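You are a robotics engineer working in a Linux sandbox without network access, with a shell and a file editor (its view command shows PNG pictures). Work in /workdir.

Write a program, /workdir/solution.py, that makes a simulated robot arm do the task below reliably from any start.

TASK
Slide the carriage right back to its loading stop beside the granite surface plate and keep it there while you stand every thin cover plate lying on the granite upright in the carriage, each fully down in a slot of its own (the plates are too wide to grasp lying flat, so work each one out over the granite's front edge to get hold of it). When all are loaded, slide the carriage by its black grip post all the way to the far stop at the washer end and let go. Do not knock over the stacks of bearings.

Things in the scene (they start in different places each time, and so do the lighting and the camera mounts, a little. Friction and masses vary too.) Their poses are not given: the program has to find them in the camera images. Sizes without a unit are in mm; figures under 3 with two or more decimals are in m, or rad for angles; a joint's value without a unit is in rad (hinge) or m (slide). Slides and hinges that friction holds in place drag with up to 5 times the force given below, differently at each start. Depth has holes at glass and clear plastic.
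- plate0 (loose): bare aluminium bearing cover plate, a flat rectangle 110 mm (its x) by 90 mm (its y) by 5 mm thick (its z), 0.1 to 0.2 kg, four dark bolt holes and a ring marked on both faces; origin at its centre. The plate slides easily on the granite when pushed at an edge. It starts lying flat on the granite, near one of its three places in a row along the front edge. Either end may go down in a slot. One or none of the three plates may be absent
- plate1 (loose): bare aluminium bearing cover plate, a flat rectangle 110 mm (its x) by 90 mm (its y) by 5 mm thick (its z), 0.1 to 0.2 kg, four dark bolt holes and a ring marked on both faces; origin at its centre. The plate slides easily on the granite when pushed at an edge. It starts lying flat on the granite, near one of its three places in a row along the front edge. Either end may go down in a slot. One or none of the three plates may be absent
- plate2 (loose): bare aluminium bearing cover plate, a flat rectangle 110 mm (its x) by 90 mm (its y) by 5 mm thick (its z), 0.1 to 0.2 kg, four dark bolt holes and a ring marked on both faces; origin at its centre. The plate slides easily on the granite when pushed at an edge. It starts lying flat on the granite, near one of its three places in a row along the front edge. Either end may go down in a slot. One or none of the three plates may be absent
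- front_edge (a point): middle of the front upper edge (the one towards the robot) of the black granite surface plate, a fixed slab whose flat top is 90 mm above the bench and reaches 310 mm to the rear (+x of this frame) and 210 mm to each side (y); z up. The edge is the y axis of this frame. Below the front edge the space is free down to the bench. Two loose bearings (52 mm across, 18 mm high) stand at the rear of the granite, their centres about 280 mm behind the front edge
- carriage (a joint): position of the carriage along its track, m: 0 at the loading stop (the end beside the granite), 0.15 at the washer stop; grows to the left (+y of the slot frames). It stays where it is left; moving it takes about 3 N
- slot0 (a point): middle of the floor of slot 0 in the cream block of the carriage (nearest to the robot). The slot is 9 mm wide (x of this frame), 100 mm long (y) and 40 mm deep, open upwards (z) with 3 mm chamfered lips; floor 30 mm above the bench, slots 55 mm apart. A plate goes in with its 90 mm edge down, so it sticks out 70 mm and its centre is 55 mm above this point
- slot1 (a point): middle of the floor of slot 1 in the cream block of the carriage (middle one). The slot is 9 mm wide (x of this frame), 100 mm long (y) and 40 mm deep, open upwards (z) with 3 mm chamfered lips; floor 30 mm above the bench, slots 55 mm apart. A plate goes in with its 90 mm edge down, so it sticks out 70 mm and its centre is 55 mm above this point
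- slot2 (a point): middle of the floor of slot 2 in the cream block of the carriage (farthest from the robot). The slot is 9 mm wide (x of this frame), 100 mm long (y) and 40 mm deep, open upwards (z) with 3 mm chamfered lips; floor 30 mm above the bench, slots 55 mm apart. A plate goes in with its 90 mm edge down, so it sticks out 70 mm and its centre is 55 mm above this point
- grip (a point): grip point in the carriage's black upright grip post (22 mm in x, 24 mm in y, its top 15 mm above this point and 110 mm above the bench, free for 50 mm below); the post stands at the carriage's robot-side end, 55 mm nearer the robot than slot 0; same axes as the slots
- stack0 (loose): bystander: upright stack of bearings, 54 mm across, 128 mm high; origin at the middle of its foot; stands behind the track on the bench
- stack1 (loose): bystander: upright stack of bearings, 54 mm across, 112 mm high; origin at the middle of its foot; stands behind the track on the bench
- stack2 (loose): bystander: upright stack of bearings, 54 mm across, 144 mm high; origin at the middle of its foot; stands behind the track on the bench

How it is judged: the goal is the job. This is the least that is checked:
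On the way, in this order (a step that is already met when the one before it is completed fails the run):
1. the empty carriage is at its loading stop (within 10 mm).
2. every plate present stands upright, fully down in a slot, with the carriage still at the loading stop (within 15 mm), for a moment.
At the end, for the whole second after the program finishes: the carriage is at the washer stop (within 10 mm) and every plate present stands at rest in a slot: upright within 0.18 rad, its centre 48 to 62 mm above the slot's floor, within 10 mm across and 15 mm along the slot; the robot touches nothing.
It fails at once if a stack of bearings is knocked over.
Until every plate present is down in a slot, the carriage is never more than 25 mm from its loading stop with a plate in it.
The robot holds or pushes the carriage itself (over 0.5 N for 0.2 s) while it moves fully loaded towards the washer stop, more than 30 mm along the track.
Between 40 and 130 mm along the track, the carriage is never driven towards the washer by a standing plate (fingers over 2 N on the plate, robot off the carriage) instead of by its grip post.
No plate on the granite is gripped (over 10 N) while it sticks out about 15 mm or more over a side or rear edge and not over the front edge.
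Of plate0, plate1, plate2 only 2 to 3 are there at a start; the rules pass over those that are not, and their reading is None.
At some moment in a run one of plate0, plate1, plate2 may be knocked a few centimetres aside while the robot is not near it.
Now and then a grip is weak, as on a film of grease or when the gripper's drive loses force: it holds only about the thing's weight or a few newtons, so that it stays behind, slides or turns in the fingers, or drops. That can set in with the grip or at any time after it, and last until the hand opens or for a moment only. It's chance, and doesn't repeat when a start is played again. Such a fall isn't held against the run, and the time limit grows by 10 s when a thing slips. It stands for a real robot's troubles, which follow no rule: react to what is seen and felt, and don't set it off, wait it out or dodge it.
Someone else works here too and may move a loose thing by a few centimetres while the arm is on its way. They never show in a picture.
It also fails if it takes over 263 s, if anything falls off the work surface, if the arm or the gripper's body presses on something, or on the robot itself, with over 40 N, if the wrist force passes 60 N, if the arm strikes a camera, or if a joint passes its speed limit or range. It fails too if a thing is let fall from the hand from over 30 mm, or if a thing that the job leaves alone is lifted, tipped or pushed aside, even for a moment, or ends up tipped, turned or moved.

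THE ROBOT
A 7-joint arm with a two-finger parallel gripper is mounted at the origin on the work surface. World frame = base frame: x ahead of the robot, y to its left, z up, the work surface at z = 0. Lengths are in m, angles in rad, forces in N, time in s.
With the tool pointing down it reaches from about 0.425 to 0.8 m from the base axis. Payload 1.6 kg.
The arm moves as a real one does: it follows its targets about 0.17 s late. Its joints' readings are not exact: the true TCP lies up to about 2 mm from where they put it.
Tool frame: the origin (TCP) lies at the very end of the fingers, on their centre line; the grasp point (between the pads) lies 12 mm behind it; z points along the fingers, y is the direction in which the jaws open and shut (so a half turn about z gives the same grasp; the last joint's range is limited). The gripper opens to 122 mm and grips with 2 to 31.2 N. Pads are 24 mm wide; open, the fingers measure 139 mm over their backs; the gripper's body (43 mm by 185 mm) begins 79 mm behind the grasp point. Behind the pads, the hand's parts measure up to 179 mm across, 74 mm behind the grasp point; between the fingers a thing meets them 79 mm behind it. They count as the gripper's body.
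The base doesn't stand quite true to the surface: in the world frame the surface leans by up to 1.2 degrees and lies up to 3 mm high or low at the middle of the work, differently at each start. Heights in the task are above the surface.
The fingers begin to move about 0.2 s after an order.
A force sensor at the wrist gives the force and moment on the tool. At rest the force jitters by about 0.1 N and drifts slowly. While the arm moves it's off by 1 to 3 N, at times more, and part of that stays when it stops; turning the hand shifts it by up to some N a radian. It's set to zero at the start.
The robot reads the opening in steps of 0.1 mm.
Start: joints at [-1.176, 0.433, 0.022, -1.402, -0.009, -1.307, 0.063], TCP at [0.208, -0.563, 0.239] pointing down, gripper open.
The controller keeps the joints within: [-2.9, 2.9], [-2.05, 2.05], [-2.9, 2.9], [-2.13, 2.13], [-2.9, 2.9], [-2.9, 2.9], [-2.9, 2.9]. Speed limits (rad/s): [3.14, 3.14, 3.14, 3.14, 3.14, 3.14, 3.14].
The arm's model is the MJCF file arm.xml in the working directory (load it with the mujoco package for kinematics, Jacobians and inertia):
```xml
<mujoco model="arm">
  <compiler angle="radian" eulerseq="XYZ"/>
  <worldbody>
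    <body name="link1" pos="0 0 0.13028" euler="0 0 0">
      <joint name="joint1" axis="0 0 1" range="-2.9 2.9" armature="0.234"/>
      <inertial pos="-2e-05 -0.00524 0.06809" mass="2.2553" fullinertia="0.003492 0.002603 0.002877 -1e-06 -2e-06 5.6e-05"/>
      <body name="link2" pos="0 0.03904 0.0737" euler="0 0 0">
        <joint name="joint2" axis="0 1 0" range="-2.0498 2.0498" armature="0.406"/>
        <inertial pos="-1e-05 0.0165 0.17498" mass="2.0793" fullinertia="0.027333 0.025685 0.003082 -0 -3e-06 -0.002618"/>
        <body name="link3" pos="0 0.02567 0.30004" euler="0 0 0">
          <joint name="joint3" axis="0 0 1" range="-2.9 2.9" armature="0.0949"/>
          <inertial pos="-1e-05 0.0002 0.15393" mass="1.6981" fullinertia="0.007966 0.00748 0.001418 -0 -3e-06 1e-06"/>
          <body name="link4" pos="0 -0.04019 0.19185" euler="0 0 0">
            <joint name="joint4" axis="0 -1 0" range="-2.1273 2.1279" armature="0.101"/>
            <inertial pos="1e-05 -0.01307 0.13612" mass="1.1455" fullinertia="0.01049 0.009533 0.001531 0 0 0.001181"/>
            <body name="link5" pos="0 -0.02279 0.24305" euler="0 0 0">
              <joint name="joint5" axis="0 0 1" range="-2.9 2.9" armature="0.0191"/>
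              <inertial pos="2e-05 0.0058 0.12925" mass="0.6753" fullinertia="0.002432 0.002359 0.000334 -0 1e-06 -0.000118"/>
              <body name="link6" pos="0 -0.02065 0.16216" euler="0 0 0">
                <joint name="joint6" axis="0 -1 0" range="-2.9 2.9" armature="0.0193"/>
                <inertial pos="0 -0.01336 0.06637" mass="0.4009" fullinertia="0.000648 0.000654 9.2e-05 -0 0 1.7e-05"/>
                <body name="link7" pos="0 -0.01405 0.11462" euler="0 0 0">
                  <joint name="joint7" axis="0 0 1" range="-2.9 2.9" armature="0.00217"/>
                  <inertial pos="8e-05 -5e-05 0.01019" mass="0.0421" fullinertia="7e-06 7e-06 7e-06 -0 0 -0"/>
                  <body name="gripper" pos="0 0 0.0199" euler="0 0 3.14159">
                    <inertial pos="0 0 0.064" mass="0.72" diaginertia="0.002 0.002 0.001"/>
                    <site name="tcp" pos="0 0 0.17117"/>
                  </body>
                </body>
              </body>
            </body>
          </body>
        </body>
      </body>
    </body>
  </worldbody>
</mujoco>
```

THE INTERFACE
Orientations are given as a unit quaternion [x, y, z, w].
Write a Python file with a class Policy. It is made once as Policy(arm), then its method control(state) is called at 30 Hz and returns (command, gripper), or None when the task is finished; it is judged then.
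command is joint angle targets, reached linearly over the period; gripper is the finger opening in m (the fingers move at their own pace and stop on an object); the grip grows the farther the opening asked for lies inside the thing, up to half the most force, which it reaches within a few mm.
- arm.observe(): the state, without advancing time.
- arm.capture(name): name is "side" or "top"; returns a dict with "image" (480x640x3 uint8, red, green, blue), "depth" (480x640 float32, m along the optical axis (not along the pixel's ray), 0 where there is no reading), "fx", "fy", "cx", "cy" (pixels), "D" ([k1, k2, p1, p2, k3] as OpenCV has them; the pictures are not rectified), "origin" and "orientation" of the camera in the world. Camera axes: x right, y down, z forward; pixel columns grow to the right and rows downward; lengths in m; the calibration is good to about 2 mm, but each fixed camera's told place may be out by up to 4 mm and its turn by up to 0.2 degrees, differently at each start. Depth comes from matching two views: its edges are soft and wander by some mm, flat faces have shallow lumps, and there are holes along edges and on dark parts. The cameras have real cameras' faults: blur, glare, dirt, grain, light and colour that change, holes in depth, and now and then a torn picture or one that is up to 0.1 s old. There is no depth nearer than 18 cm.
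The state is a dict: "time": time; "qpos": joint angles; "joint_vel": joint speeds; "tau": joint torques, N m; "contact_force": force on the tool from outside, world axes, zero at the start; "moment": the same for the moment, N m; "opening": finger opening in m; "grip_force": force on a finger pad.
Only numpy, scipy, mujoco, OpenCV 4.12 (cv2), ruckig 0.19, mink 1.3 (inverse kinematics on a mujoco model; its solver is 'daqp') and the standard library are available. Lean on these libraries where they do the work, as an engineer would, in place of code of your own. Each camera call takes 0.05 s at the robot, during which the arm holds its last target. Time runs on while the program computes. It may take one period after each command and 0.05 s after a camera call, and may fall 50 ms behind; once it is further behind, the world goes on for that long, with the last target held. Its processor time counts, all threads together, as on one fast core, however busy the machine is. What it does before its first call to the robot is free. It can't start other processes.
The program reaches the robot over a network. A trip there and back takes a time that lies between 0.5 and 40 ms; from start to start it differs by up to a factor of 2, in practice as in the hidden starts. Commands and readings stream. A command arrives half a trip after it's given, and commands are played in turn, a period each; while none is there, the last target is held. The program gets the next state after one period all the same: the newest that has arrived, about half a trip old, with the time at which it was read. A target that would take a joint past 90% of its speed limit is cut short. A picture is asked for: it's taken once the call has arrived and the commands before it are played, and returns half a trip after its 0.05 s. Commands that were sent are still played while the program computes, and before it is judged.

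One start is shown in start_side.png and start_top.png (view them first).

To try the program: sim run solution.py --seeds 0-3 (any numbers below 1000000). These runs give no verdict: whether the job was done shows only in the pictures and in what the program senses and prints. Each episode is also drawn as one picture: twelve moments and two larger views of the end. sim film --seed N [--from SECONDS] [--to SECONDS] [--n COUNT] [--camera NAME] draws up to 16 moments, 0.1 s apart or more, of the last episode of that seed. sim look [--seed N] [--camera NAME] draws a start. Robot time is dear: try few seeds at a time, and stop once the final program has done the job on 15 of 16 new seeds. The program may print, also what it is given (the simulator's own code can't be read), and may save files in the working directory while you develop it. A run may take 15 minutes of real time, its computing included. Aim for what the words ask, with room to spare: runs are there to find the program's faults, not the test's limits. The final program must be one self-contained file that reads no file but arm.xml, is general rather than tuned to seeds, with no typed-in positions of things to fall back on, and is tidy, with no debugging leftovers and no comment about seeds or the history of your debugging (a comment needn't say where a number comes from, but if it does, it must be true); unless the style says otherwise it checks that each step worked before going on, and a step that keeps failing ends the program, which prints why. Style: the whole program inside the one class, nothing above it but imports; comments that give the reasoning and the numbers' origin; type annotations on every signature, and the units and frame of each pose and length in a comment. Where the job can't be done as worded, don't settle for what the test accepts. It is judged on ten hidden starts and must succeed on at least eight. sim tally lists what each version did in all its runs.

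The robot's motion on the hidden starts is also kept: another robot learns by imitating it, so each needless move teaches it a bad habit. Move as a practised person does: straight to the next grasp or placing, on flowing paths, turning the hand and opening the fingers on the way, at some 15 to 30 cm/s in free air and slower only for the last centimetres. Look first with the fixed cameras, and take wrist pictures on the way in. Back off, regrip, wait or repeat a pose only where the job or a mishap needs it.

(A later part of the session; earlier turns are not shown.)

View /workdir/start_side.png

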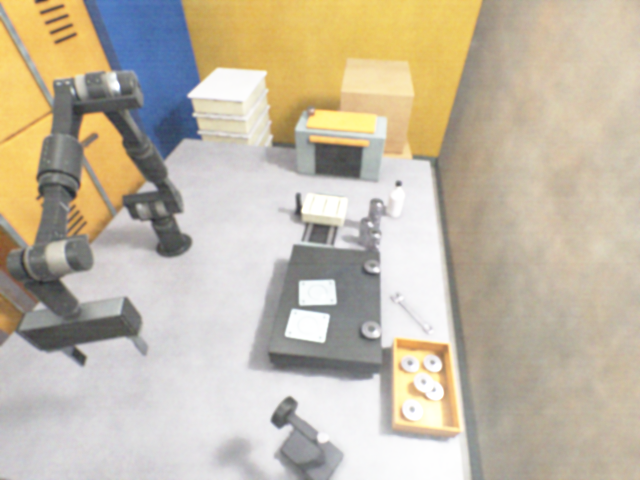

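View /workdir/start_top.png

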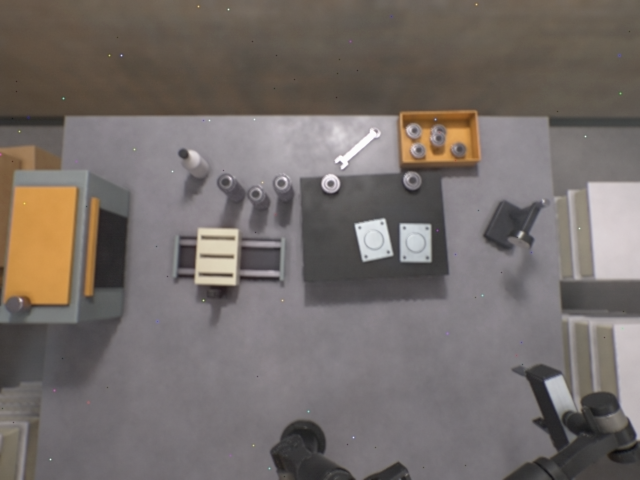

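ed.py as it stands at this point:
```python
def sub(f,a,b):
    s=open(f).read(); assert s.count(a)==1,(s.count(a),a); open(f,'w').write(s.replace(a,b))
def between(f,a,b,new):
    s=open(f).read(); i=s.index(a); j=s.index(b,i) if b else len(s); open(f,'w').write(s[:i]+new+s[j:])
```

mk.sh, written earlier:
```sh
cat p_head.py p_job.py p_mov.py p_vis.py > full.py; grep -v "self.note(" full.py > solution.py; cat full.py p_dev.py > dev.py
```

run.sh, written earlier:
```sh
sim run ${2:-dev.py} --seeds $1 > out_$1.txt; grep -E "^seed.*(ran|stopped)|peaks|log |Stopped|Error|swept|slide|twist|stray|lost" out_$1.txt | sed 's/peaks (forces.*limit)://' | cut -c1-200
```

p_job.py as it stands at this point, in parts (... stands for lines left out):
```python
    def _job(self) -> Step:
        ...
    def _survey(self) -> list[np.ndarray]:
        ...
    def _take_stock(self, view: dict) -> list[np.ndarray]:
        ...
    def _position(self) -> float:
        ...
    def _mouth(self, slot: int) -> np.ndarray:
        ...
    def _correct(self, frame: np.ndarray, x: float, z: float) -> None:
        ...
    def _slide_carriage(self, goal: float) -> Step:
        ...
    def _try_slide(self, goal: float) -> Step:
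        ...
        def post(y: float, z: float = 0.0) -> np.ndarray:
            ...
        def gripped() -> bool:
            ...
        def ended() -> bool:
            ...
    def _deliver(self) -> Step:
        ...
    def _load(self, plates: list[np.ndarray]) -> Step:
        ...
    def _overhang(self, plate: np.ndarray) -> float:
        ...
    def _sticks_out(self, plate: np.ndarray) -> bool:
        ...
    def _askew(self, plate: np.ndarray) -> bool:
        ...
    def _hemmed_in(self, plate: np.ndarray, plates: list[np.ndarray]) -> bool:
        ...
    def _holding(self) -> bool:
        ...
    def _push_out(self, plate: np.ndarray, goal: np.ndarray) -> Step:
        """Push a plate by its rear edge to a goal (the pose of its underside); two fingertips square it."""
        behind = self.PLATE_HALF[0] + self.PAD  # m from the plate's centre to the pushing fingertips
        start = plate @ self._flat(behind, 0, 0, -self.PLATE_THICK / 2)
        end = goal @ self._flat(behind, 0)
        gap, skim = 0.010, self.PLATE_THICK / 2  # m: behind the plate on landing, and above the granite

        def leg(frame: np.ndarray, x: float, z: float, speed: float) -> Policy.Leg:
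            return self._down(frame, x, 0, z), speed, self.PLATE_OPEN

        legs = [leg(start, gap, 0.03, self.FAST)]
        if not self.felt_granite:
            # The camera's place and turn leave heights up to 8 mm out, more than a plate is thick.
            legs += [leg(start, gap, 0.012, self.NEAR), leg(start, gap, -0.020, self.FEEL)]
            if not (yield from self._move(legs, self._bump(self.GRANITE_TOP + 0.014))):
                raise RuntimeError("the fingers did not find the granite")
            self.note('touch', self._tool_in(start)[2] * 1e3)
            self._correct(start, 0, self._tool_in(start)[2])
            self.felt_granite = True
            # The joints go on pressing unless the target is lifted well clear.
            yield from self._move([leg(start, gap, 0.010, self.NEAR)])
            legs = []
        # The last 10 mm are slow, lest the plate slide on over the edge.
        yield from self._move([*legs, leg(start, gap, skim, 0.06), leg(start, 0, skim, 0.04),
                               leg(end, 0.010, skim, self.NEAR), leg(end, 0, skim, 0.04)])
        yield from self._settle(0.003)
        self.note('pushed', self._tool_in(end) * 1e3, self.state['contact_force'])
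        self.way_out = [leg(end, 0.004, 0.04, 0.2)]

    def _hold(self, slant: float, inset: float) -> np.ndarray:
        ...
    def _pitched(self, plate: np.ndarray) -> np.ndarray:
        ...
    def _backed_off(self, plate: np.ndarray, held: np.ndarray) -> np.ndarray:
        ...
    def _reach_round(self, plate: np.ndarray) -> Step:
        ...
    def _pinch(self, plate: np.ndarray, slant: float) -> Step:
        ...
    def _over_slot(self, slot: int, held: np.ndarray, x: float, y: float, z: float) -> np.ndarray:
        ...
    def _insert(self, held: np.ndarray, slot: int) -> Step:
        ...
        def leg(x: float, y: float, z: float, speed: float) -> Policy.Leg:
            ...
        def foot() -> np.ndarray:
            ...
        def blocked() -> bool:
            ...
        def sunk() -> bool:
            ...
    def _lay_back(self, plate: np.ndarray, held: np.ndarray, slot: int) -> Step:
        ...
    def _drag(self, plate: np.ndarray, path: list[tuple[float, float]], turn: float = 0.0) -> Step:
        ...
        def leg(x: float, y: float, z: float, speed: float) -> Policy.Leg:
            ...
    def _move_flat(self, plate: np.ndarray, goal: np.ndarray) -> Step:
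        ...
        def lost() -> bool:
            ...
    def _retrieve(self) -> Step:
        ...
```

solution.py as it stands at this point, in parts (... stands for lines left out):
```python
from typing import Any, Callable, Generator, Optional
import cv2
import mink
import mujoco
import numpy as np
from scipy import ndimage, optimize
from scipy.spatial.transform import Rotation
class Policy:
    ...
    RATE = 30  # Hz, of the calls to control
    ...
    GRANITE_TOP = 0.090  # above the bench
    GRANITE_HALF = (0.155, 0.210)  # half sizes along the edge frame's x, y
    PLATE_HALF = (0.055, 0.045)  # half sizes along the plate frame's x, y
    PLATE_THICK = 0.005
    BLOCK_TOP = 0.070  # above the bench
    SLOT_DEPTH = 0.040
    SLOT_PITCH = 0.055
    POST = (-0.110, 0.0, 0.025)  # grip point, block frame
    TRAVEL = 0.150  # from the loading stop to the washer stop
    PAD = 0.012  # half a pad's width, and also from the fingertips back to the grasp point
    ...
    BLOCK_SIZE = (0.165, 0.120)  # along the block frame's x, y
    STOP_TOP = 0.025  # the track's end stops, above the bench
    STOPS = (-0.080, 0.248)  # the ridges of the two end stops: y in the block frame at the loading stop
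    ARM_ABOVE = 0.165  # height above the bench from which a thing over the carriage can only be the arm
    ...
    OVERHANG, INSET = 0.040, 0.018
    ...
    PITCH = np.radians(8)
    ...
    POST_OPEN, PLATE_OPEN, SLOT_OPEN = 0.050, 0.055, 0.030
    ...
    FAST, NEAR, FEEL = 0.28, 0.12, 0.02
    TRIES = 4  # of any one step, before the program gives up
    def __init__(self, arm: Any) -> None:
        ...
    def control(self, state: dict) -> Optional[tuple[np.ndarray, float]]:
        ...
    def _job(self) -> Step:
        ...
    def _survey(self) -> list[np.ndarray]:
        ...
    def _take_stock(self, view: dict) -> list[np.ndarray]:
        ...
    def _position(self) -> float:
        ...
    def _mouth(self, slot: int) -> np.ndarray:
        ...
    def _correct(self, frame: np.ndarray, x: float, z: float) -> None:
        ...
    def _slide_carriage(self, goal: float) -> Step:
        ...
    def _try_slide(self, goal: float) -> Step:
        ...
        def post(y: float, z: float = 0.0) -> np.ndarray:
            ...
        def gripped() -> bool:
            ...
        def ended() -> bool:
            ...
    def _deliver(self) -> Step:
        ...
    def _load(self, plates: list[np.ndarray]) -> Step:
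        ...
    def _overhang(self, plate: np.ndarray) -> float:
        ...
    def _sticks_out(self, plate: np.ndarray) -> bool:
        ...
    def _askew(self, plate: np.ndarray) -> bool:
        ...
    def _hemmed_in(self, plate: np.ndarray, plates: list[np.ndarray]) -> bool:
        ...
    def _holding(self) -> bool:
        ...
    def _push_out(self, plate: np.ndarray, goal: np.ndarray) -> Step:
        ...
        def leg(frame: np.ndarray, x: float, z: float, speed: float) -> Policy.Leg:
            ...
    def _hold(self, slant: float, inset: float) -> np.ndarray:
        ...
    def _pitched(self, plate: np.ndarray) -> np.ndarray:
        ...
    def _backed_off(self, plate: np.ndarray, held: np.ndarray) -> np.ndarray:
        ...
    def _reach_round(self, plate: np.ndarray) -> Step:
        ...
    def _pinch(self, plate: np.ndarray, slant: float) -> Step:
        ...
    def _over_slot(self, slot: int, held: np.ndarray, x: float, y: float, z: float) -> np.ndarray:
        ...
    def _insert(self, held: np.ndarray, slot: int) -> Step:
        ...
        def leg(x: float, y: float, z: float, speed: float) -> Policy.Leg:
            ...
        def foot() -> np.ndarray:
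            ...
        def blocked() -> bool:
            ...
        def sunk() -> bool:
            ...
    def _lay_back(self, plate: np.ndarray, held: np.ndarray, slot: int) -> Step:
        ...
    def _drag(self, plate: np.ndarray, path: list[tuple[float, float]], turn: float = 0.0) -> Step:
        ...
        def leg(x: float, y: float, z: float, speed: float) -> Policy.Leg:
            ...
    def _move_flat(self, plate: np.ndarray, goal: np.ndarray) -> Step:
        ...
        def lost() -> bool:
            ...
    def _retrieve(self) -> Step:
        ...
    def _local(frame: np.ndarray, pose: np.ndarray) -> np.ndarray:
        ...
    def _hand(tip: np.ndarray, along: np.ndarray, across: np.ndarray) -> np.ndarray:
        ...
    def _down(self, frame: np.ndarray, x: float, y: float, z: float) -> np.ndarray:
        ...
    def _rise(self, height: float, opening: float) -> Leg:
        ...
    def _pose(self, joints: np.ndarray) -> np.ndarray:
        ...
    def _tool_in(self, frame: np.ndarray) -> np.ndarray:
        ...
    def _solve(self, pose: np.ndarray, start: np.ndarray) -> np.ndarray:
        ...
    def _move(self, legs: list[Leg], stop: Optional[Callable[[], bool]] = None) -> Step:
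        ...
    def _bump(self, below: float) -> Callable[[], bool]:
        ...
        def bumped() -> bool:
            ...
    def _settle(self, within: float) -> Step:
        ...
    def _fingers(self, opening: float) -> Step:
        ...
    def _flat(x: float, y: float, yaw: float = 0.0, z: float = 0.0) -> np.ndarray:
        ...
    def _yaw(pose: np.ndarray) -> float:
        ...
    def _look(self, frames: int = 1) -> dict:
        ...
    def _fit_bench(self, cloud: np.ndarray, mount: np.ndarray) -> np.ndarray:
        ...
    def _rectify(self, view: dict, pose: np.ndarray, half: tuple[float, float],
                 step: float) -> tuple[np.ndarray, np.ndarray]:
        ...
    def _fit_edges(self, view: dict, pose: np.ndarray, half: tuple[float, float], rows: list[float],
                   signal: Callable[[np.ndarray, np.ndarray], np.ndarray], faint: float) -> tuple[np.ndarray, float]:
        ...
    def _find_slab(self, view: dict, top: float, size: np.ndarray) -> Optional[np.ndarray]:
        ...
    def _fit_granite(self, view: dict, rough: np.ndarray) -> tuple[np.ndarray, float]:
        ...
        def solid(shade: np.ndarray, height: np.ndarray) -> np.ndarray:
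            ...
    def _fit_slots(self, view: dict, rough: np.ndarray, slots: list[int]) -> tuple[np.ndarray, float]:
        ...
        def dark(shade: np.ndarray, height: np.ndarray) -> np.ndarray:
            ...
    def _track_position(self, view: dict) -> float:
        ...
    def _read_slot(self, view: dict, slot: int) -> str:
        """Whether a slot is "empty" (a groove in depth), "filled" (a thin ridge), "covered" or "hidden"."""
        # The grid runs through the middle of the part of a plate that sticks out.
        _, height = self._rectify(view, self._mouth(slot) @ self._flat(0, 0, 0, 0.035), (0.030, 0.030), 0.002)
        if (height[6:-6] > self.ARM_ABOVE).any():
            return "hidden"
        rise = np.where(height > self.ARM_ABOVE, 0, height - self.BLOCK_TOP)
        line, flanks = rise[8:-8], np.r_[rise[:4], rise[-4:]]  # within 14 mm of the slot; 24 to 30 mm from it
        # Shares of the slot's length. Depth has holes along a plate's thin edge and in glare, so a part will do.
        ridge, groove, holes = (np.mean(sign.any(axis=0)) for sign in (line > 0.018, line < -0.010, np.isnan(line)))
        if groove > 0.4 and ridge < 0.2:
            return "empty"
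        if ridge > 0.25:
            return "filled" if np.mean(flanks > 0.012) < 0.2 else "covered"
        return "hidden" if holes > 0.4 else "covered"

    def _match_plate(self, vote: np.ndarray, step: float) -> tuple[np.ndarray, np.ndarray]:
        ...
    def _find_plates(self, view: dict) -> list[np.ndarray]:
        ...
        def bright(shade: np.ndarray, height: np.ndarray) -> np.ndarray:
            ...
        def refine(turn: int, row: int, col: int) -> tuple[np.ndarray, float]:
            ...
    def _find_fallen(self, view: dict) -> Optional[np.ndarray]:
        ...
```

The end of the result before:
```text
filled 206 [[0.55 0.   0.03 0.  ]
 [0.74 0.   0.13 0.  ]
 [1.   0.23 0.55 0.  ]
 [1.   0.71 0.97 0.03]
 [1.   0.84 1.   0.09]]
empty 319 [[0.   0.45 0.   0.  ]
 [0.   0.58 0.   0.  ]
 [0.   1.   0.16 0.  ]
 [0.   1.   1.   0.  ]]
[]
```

```bash
cd /workdir; sed -i 's/if groove > 0.4 and ridge < 0.2:/if groove > 0.25 and ridge < 0.2:/' p_vis.py; sh mk.sh; rm -f pics/*; sh run.sh 100-107 solution.py
```

```text
seed 100: ran (54.33 s, 0.16 s of it while the program computed)
   {'wrist_N': 16.56, 'joint_speed': 0.48}; upsets: ['plate2 knocked at 7.6 s']
    Done: 2 plates stand in the carriage, 147 mm along the track.
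seed 101: ran (49.71 s, 0.16 s of it while the program computed)
   {'wrist_N': 27.94, 'joint_speed': 0.44}
    Done: 2 plates stand in the carriage, 148 mm along the track.
seed 102: ran (46.71 s, 0.14 s of it while the program computed)
   {'wrist_N': 19.26, 'joint_speed': 0.57}; upsets: ['plate2 knocked at 24.7 s']
    Done: 2 plates stand in the carriage, 152 mm along the track.
seed 103: ran (46.73 s, 0.14 s of it while the program computed)
   {'wrist_N': 23.66, 'joint_speed': 0.42}; upsets: ['plate1 knocked at 21.9 s']
    Done: 2 plates stand in the carriage, 149 mm along the track.
seed 104: ran (46.68 s, 0.15 s of it while the program computed)
   {'wrist_N': 22.86, 'joint_speed': 0.45}
    Done: 2 plates stand in the carriage, 149 mm along the track.
seed 105: ran (45.79 s, 0.16 s of it while the program computed)
   {'wrist_N': 25.3, 'joint_speed': 0.42}
    Done: 2 plates stand in the carriage, 149 mm along the track.
seed 106: ran (48.08 s, 0.15 s of it while the program computed)
   {'wrist_N': 27.73, 'joint_speed': 0.42}
    Done: 2 plates stand in the carriage, 150 mm along the track.
seed 107: ran (59.52 s, 0.15 s of it while the program computed)
   {'wrist_N': 19.66, 'joint_speed': 0.51}
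    Done: 3 plates stand in the carriage, 150 mm along the track.
```

```bash
cd /workdir; cat > ends.py <<'E'
import cv2,numpy as np,glob,sys
a=[];b=[]
for k in range(int(sys.argv[1]),int(sys.argv[1])+8):
    im=cv2.imread(sorted(glob.glob('pics/film_*_%d.png'%k))[-1]); a.append(im[675:1125,:600][110:330,110:460]); b.append(im[675:1125,600:][110:330,150:500])
r=[np.hstack(x) for x in(a[:4],b[:4],a[4:],b[4:])]
cv2.imwrite('a.png',cv2.resize(np.vstack(r),None,fx=1.4,fy=1.4,interpolation=cv2.INTER_CUBIC))
E
python ends.py 100; sim film --seed 100 --from 8 --to 30 --n 16; ls pics
```

View /workdir/a.png

```text
picture: /workdir/pics/part_0_100.png
film_54_100.png
film_54_101.png
film_54_102.png
film_54_103.png
film_54_104.png
film_54_105.png
film_54_106.png
film_54_107.png
part_0_100.png
```

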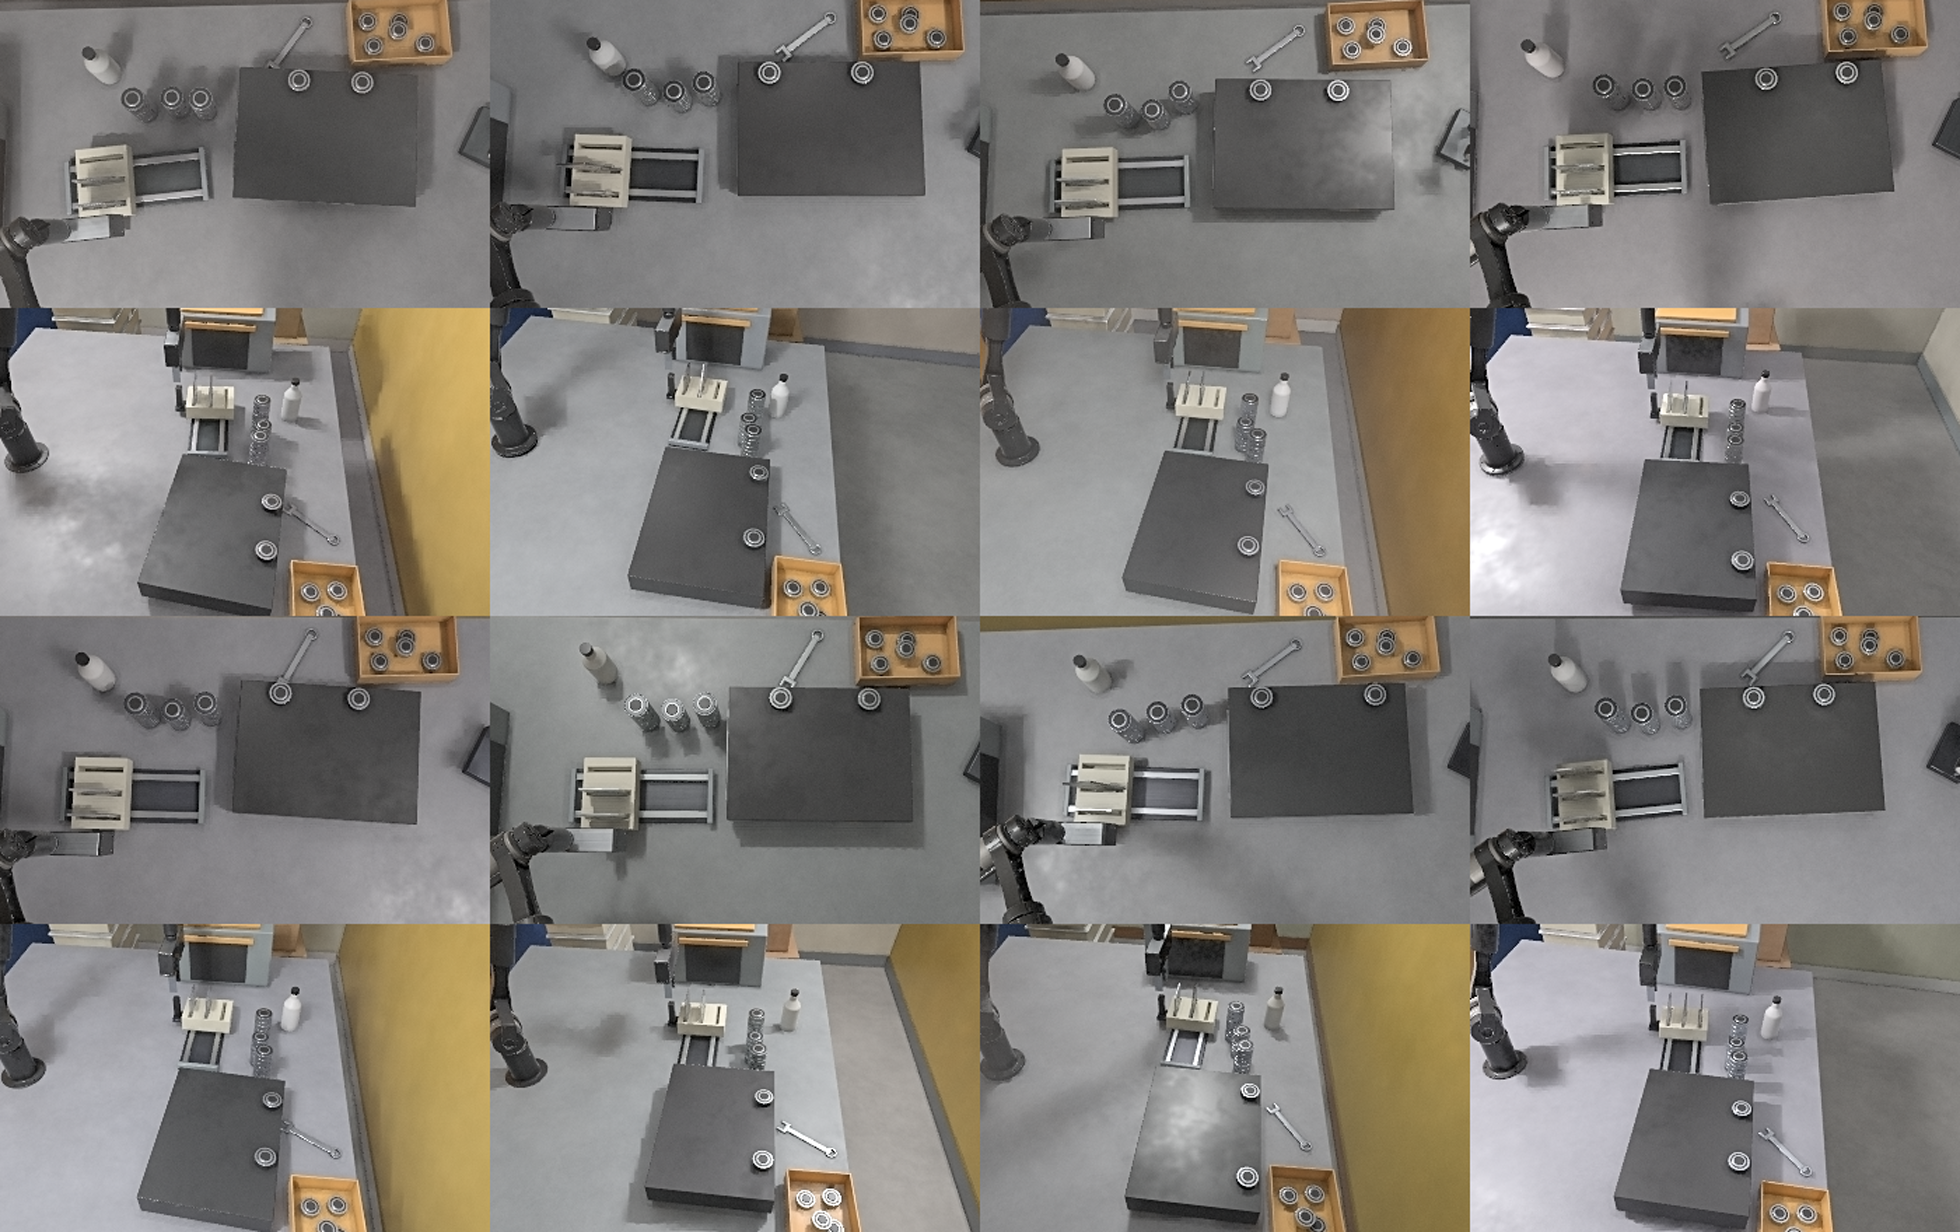

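```bash
cd /workdir; sh run.sh 108-115 solution.py; python ends.py 108
```

View /workdir/a.png

View /workdir/pics/part_0_100.png

```text
seed 108: ran (46.27 s, 0.14 s of it while the program computed)
   {'wrist_N': 19.24, 'joint_speed': 0.43}
    Done: 2 plates stand in the carriage, 150 mm along the track.
seed 109: ran (68.57 s, 0.14 s of it while the program computed)
   {'wrist_N': 18.76, 'joint_speed': 0.43}
    Done: 3 plates stand in the carriage, 150 mm along the track.
seed 110: ran (46.38 s, 0.14 s of it while the program computed)
   {'wrist_N': 23.35, 'joint_speed': 0.42}
    Done: 2 plates stand in the carriage, 147 mm along the track.
seed 111: ran (46.04 s, 0.14 s of it while the program computed)
   {'wrist_N': 18.7, 'joint_speed': 0.58}; upsets: ['plate0 knocked at 24.0 s']
    Done: 2 plates stand in the carriage, 148 mm along the track.
seed 112: ran (45.76 s, 0.15 s of it while the program computed)
   {'wrist_N': 24.13, 'joint_speed': 0.48}
    Done: 2 plates stand in the carriage, 150 mm along the track.
seed 113: ran (60.12 s, 0.17 s of it while the program computed)
   {'wrist_N': 21.15, 'joint_speed': 0.43}
    Done: 3 plates stand in the carriage, 150 mm along the track.
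seed 114: ran (53.76 s, 0.15 s of it while the program computed)
   {'wrist_N': 27.68, 'joint_speed': 0.55}; upsets: ['plate0 knocked at 8.4 s']
    Done: 2 plates stand in the carriage, 150 mm along the track.
seed 115: ran (46.43 s, 0.14 s of it while the program computed)
   {'wrist_N': 23.08, 'joint_speed': 0.47}
    Done: 2 plates stand in the carriage, 150 mm along the track.
```

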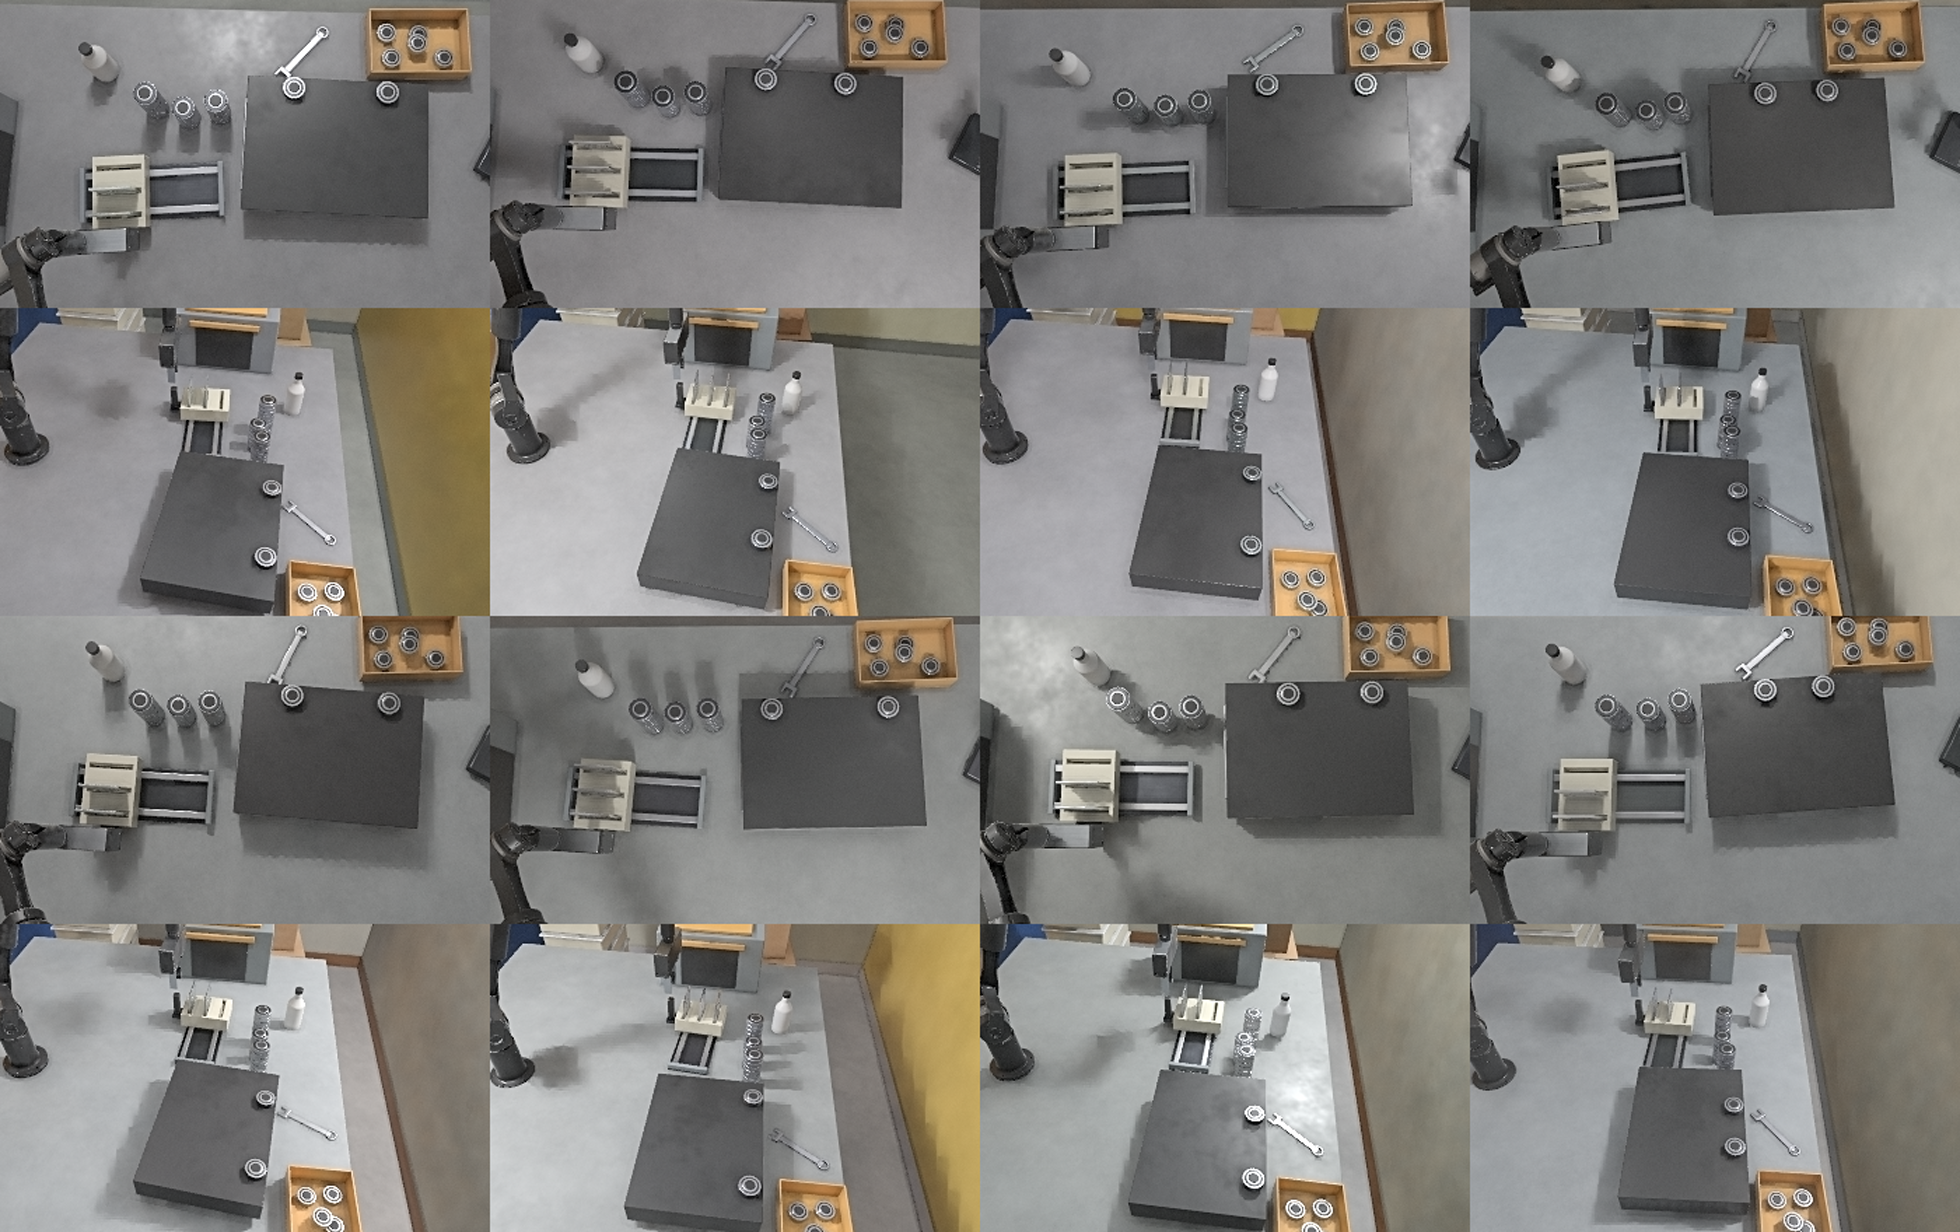

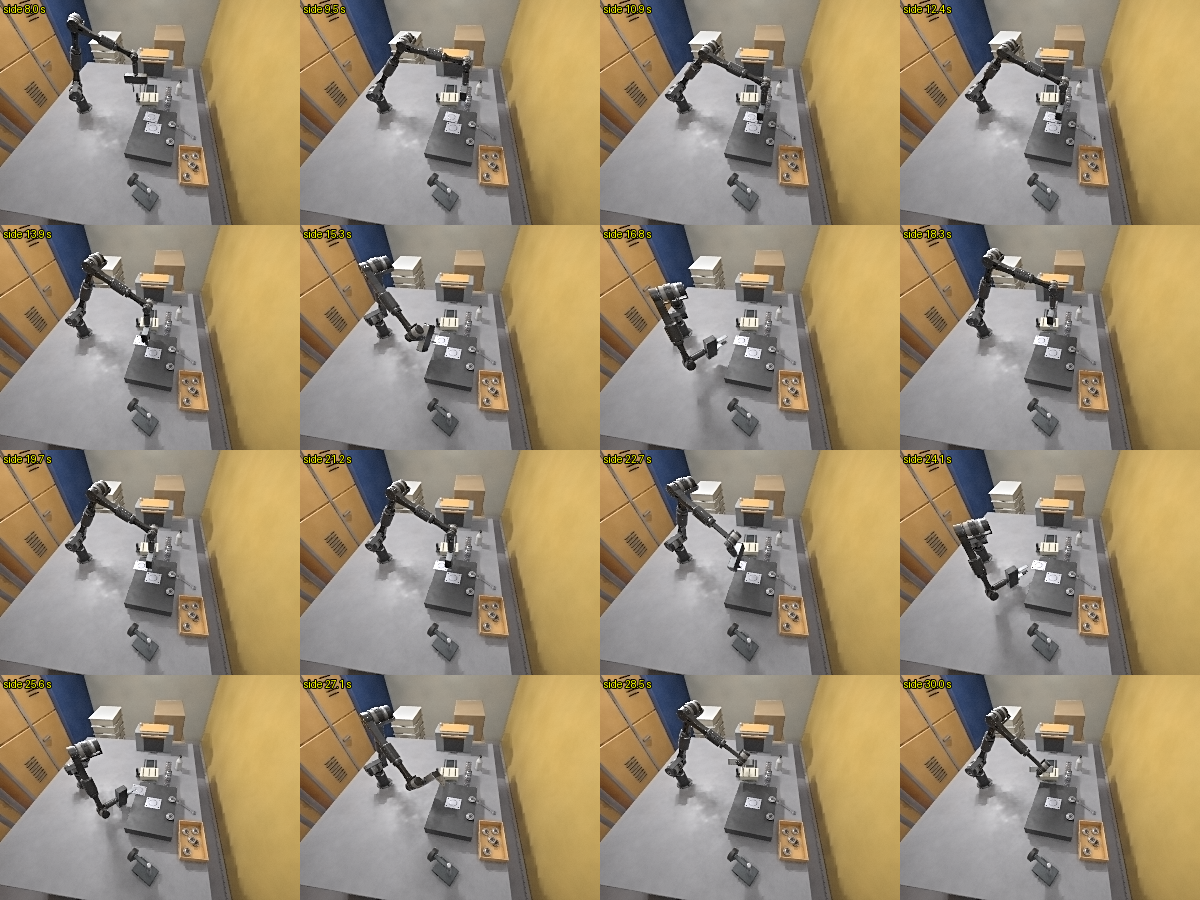

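```bash
cd /workdir; for s in 100 109 114; do sim film --seed $s --from 12 --to 24.5 --n 6 --camera top; done; sim film --seed 109 --from 24 --to 62 --n 16; ls pics/part*; python - <<'E'
import cv2,glob,numpy as np
f=sorted(glob.glob('pics/part_[123]_*')); ims=[cv2.imread(x) for x in f]; print(f,[i.shape for i in ims]); cv2.imwrite('a.png',np.vstack(ims))
E
```

View /workdir/a.png

```text
picture: /workdir/pics/part_1_100.png
picture: /workdir/pics/part_2_109.png
picture: /workdir/pics/part_3_114.png
picture: /workdir/pics/part_4_109.png
pics/part_0_100.png
pics/part_1_100.png
pics/part_2_109.png
pics/part_3_114.png
pics/part_4_109.png
['pics/part_1_100.png', 'pics/part_2_109.png', 'pics/part_3_114.png'] [(600, 1200, 3), (600, 1200, 3), (600, 1200, 3)]
```

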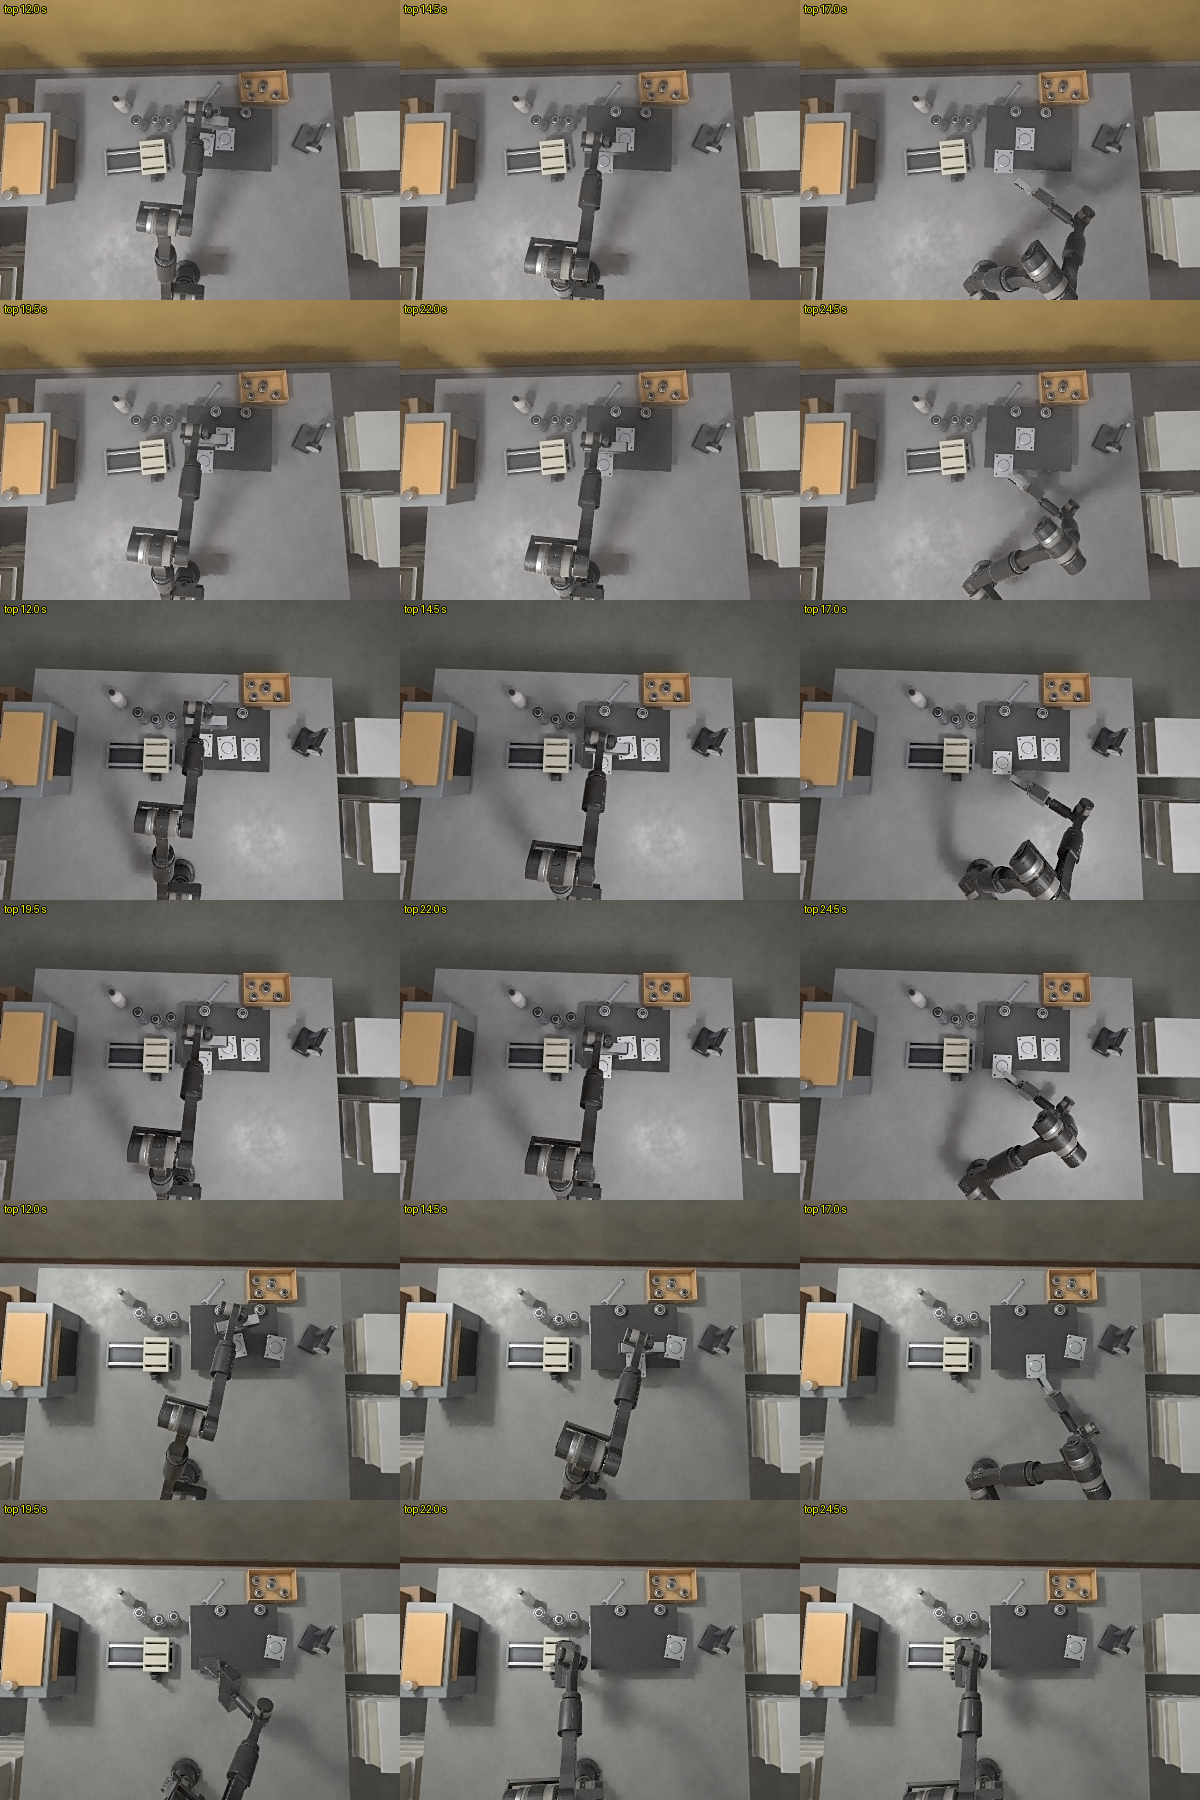

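```bash
cd /workdir; rm pics/*; mv a.png b.png /tmp/; python - <<'E'
from ed import *
sub('p_job.py','''            # The joints go on pressing unless the target is lifted well clear.
''','''            # The joints go on pressing unless the target is lifted well clear; then they stay some 1 mm high.
''')
sub('p_job.py','''            legs = []
        # The last''','''            legs, skim = [], skim - 0.0012
        # The last''')
E
sh mk.sh; sim run dev.py --seeds 100,109,114 | grep -vE "stock|drawn" | cut -c1-140; ls logs
```

```text
seed 100: ran (46.33 s, 0.15 s of it while the program computed)
  peaks (forces smoothed over 0.04 s; joint_speed as a share of its limit): {'wrist_N': 16.57, 'joint_speed': 0.54}; upsets: ['plate2 knocke
  printed:
    log 19871_1066
    0.0 survey 0.88 1.0 2
    5.0 post 4.41 0.43 22.05 [3.6 2.6 1.1]
    6.3 slide 85.02 0.05 True [-3.9 11.  10.9]
    11.1 touch -1.14
    13.8 pushed [ 2.1 -1.1  3.1] [3.2 0.3 3.3]
    15.8 seen [(array([-2.3, -1. ]), np.float64(0.3)), (array([133.6, -99.2]), np.float64(-0.2))] 55.0
    17.6 pinch 4.92 15.59 [-0.4 -0.3  0.2] [-0.7 -3.8 -1.3]
    22.2 insert [  0.3   0.5 -42.3] [-0.3  0.1  1.1] 4.92 15.6
    28.1 pushed [0.7 1.9 0.9] [ 0.6 -0.1 -0.1]
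    30.1 seen [(array([ 0.4, -0. ]), np.float64(-0.1))] 40.0
    32.0 pinch 4.92 15.55 [-0.7 -1.4  0. ] [-1.  -2.4 -1. ]
    36.7 insert [  0.5   0.6 -41.5] [-0.7 -0.5  3.1] 4.92 15.59
    40.9 post 0.17 6.56 23.99 [-1.5  6.6  2.2]
    42.8 slide -2.25 147.91 True [-1.1 -8.6  8. ]
    Done: 2 plates stand in the carriage, 147 mm along the track.
seed 109: ran (60.52 s, 0.16 s of it while the program computed)
  peaks (forces smoothed over 0.04 s; joint_speed as a share of its limit): {'wrist_N': 19.53, 'joint_speed': 0.48}
  printed:
    log 19871_1068
    0.0 survey 0.9 1.0 3
    4.9 post 4.12 -0.03 22.05 [4.8 0.8 0.1]
    6.4 slide 69.01 -0.42 True [-1.7  9.7  8.6]
    11.0 touch 2.78
    13.6 pushed [ 2.5 -0.   3. ] [ 3.  -0.6  2.8]
    15.6 seen [(array([-3.4, -0.8]), np.float64(0.7)), (array([  94.3, -117.9]), np.float64(7.0)), (array([  91.4, -231.4]), np.float64(3.4)
    17.5 pinch 4.92 15.56 [-1.  -1.2  0.2] [-0.8 -3.6 -1.3]
    22.0 insert [  0.1   1.4 -41.5] [ 0.2 -1.1  1.8] 4.92 15.58
    27.4 pushed [ 0.1 -2.1  1.4] [ 0.3 -0.1  0.1]
    29.4 seen [(array([-0.6, -3.3]), np.float64(0.2)), (array([  91.4, -113.5]), np.float64(3.4))] 40.0
    31.3 pinch 4.92 15.59 [-0.7 -0.6 -0.2] [-1.4 -3.  -0.9]
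    36.0 insert [  0.4   1.1 -41.4] [-0.3 -0.2  2.3] 4.92 15.6
    41.6 pushed [-0.3 -1.6  0.8] [ 0.6 -0.3 -0.3]
    43.7 seen [(array([-1.9, -3.3]), np.float64(-1.9))] 25.0
    45.5 pinch 4.92 15.6 [-0.  -0.  -1.5] [-1.3 -1.8 -1. ]
    50.4 insert [  0.6   0.5 -41.1] [ 0.  -0.5  1.4] 4.92 15.6
    54.7 post -0.12 6.67 23.99 [ 3.  -1.  -2.7]
    57.0 slide -1.1 148.84 True [ -4.  -10.   11.7]
    Done: 3 plates stand in the carriage, 150 mm along the track.
seed 114: ran (48.74 s, 0.15 s of it while the program computed)
  peaks (forces smoothed over 0.04 s; joint_speed as a share of its limit): {'wrist_N': 27.27, 'joint_speed': 0.52}; upsets: ['plate0 knocke
  printed:
    log 19871_1070
    0.0 survey 0.9 1.0 2
    5.0 post 3.06 0.31 22.05 [ 2.6  0.2 -2.2]
    6.8 slide 75.0 -0.9 True [-0.6 17.3  5. ]
    11.8 touch 0.92
    14.2 pushed [ 2.4 -0.3  2.6] [1.2 0.5 1.4]
    16.3 seen [(array([-2.5,  1.1]), np.float64(0.5)), (array([  83.1, -189. ]), np.float64(-12.1))] 30.0
    18.1 pinch 4.92 15.57 [-0.9 -0.  -1.5] [-0.6 -0.7 -0.6]
    22.8 insert [ -0.3  24.5 -30.9] [-0.7  7.5 14.1] 4.92 15.6
    29.4 pushed [0.  1.7 0.1] [-0.1  0.8 -0.5]
    31.5 seen [(array([-0.3, -4.4]), np.float64(0.6))] 25.0
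    33.2 pinch 4.92 15.6 [-0.8 -0.1 -0.4] [-0.4 -0.4 -0.5]
    38.1 insert [  0.7   1.  -40.7] [-0.5 -0.3  1.9] 4.92 15.6
    42.4 post 0.21 3.98 23.99 [-2.   7.7 -0.2]
    45.0 slide -0.52 149.33 True [ -8.2 -16.   14.8]
    Done: 2 plates stand in the carriage, 150 mm along the track.
3 run
19871_1066.pkl
19871_1068.pkl
19871_1070.pkl
```

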